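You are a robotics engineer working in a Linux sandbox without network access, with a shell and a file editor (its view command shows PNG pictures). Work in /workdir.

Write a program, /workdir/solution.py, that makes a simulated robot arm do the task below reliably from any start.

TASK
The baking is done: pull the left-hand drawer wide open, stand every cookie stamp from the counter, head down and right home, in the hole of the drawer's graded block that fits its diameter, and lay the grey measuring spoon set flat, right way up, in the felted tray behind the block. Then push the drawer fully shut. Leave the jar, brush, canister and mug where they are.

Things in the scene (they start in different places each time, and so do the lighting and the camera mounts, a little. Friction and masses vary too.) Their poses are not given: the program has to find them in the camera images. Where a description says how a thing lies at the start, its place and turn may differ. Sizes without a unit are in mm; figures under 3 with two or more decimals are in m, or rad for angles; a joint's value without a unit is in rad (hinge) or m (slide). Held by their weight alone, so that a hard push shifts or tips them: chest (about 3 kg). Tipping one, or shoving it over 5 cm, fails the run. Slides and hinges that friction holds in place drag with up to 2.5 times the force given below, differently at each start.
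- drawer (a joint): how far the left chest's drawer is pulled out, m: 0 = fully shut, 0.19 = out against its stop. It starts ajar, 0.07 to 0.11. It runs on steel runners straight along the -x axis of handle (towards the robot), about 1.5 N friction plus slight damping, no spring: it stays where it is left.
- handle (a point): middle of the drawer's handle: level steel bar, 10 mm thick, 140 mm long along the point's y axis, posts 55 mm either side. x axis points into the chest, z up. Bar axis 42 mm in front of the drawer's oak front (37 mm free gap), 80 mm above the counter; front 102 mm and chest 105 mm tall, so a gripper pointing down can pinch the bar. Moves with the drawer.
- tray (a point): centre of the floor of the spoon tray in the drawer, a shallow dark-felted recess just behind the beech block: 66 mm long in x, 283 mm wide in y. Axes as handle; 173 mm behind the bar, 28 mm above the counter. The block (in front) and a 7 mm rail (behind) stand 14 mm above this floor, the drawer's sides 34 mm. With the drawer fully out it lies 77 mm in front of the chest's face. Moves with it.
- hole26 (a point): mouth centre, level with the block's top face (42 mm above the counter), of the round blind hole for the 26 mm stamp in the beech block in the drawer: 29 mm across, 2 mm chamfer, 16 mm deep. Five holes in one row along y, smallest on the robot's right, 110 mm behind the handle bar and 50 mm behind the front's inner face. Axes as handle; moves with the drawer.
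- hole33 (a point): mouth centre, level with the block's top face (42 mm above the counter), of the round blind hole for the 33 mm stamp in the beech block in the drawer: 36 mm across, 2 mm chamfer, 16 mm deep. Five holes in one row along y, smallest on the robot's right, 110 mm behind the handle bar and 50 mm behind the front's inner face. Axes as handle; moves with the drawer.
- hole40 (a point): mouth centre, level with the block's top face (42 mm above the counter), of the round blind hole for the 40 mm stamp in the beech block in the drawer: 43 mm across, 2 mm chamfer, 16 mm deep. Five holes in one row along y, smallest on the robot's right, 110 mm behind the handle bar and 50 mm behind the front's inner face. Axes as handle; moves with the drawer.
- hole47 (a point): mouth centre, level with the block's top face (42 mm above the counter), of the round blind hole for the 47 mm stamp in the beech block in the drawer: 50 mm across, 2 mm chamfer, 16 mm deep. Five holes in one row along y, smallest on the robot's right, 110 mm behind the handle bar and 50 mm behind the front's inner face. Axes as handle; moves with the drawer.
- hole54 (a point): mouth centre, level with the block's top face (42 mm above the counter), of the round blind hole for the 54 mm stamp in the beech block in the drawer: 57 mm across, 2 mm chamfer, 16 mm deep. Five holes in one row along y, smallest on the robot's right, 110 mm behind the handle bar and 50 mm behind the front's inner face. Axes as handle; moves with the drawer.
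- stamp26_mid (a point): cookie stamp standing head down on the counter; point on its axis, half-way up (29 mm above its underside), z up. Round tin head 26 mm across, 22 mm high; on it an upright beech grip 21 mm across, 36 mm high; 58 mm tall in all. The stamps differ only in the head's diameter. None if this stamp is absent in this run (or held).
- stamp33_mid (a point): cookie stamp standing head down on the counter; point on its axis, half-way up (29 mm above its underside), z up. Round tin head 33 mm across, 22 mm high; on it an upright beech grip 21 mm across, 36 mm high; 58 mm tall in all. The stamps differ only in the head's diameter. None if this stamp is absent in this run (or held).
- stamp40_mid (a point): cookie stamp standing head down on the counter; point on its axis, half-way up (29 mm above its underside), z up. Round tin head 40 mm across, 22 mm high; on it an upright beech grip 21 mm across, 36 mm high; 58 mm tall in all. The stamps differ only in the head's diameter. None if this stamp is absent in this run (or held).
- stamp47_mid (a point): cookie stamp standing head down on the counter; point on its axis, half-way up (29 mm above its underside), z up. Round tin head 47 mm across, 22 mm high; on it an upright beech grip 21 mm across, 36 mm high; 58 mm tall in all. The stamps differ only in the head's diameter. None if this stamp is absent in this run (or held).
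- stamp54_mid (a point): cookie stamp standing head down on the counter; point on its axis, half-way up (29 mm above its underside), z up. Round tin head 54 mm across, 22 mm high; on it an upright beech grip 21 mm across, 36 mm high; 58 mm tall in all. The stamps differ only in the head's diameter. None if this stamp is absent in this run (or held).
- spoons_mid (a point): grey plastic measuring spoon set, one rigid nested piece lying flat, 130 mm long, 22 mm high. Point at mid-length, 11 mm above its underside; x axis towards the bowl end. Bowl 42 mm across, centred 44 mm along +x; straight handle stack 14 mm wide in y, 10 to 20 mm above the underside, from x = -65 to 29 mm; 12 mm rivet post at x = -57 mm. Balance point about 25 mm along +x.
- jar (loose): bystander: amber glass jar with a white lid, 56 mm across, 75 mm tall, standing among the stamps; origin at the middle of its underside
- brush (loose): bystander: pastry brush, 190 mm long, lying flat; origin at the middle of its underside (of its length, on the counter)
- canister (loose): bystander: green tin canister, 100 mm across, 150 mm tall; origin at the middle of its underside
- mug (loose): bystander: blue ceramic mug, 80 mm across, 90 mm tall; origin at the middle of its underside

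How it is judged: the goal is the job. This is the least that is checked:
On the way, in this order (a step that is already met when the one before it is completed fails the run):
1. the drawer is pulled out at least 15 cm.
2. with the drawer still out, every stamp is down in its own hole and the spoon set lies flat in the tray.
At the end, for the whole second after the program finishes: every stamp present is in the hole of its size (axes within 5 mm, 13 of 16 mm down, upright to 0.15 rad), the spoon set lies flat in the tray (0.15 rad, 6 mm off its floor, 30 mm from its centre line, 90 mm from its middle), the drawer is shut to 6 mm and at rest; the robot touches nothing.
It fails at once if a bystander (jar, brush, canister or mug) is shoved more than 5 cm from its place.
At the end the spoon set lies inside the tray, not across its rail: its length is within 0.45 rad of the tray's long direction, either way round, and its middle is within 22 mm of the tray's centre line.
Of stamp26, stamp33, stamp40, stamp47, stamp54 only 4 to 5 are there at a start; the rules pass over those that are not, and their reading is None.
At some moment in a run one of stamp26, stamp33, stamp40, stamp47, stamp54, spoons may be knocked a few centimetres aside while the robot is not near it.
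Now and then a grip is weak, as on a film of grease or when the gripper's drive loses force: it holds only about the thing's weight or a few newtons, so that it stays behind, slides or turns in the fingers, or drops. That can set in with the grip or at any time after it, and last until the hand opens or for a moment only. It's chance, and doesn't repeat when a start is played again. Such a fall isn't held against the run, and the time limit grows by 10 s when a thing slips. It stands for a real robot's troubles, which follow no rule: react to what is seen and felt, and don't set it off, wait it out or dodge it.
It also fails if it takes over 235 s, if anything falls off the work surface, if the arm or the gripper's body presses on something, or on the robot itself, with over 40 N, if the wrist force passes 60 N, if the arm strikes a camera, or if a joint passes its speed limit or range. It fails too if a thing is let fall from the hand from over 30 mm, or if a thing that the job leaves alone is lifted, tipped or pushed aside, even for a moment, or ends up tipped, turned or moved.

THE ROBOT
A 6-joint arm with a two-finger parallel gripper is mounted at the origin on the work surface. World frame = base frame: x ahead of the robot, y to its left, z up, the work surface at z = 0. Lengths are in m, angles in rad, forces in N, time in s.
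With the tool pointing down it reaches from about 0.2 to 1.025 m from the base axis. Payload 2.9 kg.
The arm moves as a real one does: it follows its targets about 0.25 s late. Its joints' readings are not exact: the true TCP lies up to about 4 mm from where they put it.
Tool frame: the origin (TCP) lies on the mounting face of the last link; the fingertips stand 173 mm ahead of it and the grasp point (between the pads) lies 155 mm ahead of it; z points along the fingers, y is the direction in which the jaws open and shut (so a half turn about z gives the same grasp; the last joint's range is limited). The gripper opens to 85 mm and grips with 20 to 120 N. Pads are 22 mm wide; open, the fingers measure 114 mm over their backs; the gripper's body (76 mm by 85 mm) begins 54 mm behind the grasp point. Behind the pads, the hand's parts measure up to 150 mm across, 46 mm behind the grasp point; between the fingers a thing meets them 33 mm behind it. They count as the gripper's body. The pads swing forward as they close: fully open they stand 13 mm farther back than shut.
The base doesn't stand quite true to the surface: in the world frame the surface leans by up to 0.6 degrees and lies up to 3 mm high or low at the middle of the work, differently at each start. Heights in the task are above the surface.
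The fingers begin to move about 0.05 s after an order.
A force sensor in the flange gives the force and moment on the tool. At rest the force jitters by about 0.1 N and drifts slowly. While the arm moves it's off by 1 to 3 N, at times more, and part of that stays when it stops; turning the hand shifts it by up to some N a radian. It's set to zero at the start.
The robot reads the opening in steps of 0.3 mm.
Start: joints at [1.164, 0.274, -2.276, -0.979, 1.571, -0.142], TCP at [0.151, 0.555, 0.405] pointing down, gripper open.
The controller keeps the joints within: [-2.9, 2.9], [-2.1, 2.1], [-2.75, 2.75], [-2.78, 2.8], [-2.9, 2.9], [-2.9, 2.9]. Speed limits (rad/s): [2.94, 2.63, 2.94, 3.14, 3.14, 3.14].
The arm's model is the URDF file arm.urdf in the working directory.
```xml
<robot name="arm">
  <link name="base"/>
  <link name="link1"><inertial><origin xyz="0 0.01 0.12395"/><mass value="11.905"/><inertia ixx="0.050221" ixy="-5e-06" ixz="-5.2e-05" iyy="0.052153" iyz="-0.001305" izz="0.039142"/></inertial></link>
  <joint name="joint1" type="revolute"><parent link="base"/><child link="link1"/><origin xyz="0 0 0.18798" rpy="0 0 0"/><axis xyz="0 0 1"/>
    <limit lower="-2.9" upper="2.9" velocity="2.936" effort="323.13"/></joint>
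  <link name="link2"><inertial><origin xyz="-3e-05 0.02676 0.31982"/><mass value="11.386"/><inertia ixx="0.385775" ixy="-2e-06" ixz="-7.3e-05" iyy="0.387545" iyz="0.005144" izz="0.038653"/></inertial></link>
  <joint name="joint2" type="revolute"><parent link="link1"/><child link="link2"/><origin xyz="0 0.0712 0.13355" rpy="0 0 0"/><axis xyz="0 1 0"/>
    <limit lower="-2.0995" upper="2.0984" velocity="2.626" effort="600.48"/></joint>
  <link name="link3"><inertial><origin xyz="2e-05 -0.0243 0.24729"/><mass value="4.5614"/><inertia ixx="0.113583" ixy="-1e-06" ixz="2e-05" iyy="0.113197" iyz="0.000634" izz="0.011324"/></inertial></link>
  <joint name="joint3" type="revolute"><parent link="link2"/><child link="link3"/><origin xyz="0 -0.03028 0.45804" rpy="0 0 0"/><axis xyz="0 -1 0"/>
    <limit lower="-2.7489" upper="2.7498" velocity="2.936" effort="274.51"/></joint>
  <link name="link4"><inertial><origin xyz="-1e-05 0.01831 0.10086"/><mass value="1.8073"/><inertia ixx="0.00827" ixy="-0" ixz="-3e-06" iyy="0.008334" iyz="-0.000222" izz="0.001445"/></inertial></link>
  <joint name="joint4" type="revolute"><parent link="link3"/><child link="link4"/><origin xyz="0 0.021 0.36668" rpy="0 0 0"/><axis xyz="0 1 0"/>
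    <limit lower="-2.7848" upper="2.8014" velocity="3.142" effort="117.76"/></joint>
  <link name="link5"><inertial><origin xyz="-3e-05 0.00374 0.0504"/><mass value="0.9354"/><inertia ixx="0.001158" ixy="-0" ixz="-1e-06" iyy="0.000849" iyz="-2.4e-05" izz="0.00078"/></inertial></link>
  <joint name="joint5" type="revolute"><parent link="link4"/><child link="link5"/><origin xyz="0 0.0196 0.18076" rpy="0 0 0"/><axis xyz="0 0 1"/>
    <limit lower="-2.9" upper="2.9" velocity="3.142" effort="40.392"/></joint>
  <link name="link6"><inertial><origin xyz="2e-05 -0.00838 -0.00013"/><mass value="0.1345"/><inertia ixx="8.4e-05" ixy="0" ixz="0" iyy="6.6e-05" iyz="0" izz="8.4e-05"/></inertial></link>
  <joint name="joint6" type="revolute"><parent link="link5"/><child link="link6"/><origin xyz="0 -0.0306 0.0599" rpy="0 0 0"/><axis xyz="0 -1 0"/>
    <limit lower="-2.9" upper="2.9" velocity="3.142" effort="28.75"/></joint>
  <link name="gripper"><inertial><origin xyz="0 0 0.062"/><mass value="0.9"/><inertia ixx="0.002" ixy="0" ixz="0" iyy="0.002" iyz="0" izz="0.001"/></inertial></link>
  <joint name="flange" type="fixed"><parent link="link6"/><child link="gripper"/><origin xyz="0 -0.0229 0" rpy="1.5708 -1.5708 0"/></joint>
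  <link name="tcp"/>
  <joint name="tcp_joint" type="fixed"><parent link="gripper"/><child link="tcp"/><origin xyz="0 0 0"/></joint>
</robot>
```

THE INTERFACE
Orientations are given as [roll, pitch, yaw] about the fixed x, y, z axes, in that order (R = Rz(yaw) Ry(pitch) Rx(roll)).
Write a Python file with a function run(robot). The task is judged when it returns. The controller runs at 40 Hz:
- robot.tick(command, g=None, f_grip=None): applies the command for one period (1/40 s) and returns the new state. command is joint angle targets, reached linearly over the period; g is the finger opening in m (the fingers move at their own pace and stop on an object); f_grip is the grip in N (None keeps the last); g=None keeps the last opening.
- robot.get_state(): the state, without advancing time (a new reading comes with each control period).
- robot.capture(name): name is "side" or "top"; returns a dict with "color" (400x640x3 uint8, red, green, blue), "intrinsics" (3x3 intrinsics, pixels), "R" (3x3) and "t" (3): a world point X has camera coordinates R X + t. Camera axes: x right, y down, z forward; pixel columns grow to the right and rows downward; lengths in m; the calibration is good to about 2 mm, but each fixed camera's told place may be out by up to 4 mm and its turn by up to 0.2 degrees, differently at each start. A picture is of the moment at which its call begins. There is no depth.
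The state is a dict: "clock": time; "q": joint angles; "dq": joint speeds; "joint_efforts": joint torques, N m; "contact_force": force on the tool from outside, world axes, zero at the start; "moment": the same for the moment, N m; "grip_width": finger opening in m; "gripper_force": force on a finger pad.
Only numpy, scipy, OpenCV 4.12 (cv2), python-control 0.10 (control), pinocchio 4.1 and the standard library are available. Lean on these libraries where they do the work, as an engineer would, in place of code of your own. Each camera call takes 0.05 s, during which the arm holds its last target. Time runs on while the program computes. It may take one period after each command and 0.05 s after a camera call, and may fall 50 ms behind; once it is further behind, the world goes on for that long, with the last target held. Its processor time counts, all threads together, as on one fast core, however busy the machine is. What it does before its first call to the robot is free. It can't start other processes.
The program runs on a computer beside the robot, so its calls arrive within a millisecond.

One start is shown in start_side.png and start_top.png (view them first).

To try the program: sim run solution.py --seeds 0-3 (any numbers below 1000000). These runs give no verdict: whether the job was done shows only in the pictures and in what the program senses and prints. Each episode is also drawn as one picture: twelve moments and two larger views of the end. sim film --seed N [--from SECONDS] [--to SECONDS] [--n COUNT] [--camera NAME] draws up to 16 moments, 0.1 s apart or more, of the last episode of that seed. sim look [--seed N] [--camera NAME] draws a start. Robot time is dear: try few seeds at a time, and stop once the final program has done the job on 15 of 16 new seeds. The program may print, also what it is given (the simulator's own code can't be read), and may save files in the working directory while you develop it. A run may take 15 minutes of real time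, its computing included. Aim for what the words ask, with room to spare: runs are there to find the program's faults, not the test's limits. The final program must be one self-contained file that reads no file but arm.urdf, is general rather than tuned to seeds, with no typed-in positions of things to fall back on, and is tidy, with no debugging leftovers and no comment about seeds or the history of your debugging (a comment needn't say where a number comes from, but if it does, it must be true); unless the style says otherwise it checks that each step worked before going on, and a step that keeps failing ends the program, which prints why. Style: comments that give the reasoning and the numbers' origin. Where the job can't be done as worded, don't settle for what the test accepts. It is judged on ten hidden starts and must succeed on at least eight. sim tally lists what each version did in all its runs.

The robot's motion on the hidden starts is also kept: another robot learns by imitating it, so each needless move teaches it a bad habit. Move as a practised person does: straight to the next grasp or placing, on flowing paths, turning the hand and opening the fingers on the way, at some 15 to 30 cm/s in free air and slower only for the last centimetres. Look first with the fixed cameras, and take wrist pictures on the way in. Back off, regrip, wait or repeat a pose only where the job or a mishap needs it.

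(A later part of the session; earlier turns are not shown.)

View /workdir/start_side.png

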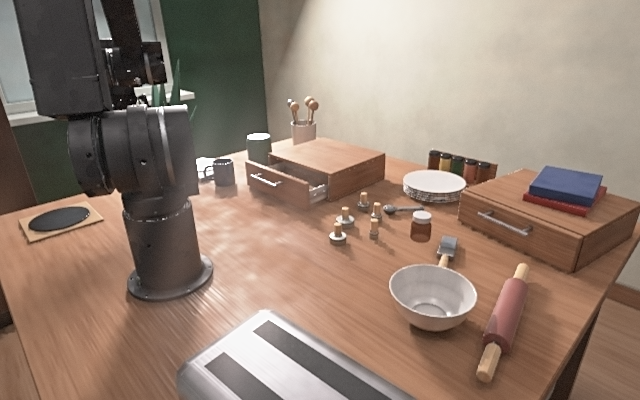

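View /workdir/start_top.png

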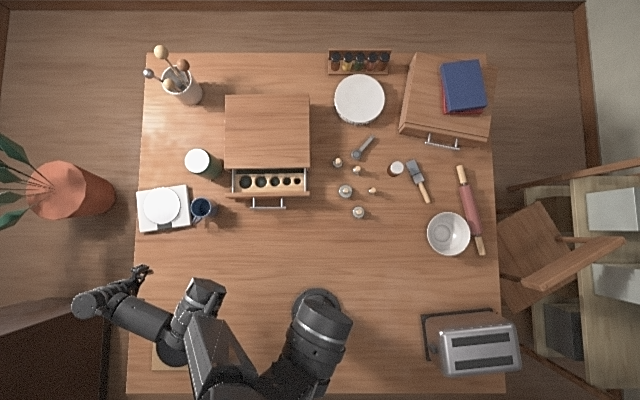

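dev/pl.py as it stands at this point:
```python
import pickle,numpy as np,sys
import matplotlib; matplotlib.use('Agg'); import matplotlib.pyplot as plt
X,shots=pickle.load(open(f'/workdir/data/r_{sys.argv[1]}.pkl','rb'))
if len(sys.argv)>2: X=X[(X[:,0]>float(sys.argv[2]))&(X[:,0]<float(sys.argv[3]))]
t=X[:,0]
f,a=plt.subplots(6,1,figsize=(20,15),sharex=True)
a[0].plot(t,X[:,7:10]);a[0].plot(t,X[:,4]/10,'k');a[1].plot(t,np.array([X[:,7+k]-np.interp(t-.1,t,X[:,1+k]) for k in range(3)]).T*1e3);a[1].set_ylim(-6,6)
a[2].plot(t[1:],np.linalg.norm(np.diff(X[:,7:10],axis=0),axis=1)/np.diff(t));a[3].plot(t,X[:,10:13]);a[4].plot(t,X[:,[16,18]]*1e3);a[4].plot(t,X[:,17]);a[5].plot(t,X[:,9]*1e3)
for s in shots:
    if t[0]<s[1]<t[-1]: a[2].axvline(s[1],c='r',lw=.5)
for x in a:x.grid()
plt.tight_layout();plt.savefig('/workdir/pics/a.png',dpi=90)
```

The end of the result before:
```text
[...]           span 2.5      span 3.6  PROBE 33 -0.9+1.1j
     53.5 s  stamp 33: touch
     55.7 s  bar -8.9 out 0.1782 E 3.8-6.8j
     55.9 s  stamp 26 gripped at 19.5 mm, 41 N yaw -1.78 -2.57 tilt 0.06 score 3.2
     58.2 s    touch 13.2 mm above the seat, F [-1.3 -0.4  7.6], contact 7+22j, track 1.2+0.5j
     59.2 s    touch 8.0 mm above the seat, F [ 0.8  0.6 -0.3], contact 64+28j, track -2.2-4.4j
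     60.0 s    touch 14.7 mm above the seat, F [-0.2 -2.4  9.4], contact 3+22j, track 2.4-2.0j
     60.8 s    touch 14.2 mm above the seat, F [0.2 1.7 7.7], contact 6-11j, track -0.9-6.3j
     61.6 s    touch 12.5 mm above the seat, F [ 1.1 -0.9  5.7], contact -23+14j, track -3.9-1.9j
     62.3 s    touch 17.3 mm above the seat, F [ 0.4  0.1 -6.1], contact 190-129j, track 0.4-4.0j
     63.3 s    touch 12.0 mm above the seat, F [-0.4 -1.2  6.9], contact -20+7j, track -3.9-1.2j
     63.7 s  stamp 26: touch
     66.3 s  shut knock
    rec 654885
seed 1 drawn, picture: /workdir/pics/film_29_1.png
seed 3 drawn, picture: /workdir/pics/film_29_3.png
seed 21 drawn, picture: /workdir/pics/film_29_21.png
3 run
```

```bash
cd /workdir; cat > dev/pz.py <<'E'
import pickle,numpy as np,sys
import matplotlib; matplotlib.use('Agg'); import matplotlib.pyplot as plt
W=[a.split(':') for a in sys.argv[1:]]
f,A=plt.subplots(4,len(W),figsize=(24,15),sharex='col',squeeze=False)
for a,(k,t0,t1) in zip(A.T,W):
    X,shots=pickle.load(open(f'/workdir/data/r_{k}.pkl','rb')); X=X[(X[:,0]>float(t0))&(X[:,0]<float(t1))]; t=X[:,0]; m=np.median(X[:,1:4],0)
    for j,c in enumerate('rgb'):
        b=a[0] if j<2 else a[1]
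        b.plot(t+.1,(X[:,1+j]-m[j])*1e3,c+'--');b.plot(t,(X[:,7+j]-m[j])*1e3,c); a[2].plot(t,X[:,10+j],c+'.-')
    a[3].plot(t,-X[:,14]/.207,'r.-');a[3].plot(t,X[:,13]/.207,'g.-');a[0].set_ylim(-6,6);a[1].set_ylim(-20,12)
    for x in a:x.grid()
plt.tight_layout();plt.savefig('/workdir/pics/a.png',dpi=80)
E
python3 dev/pz.py 654885:23.2:26.6 654885:57.4:61.5 545472:24.5:28.8
```

View /workdir/pics/a.png

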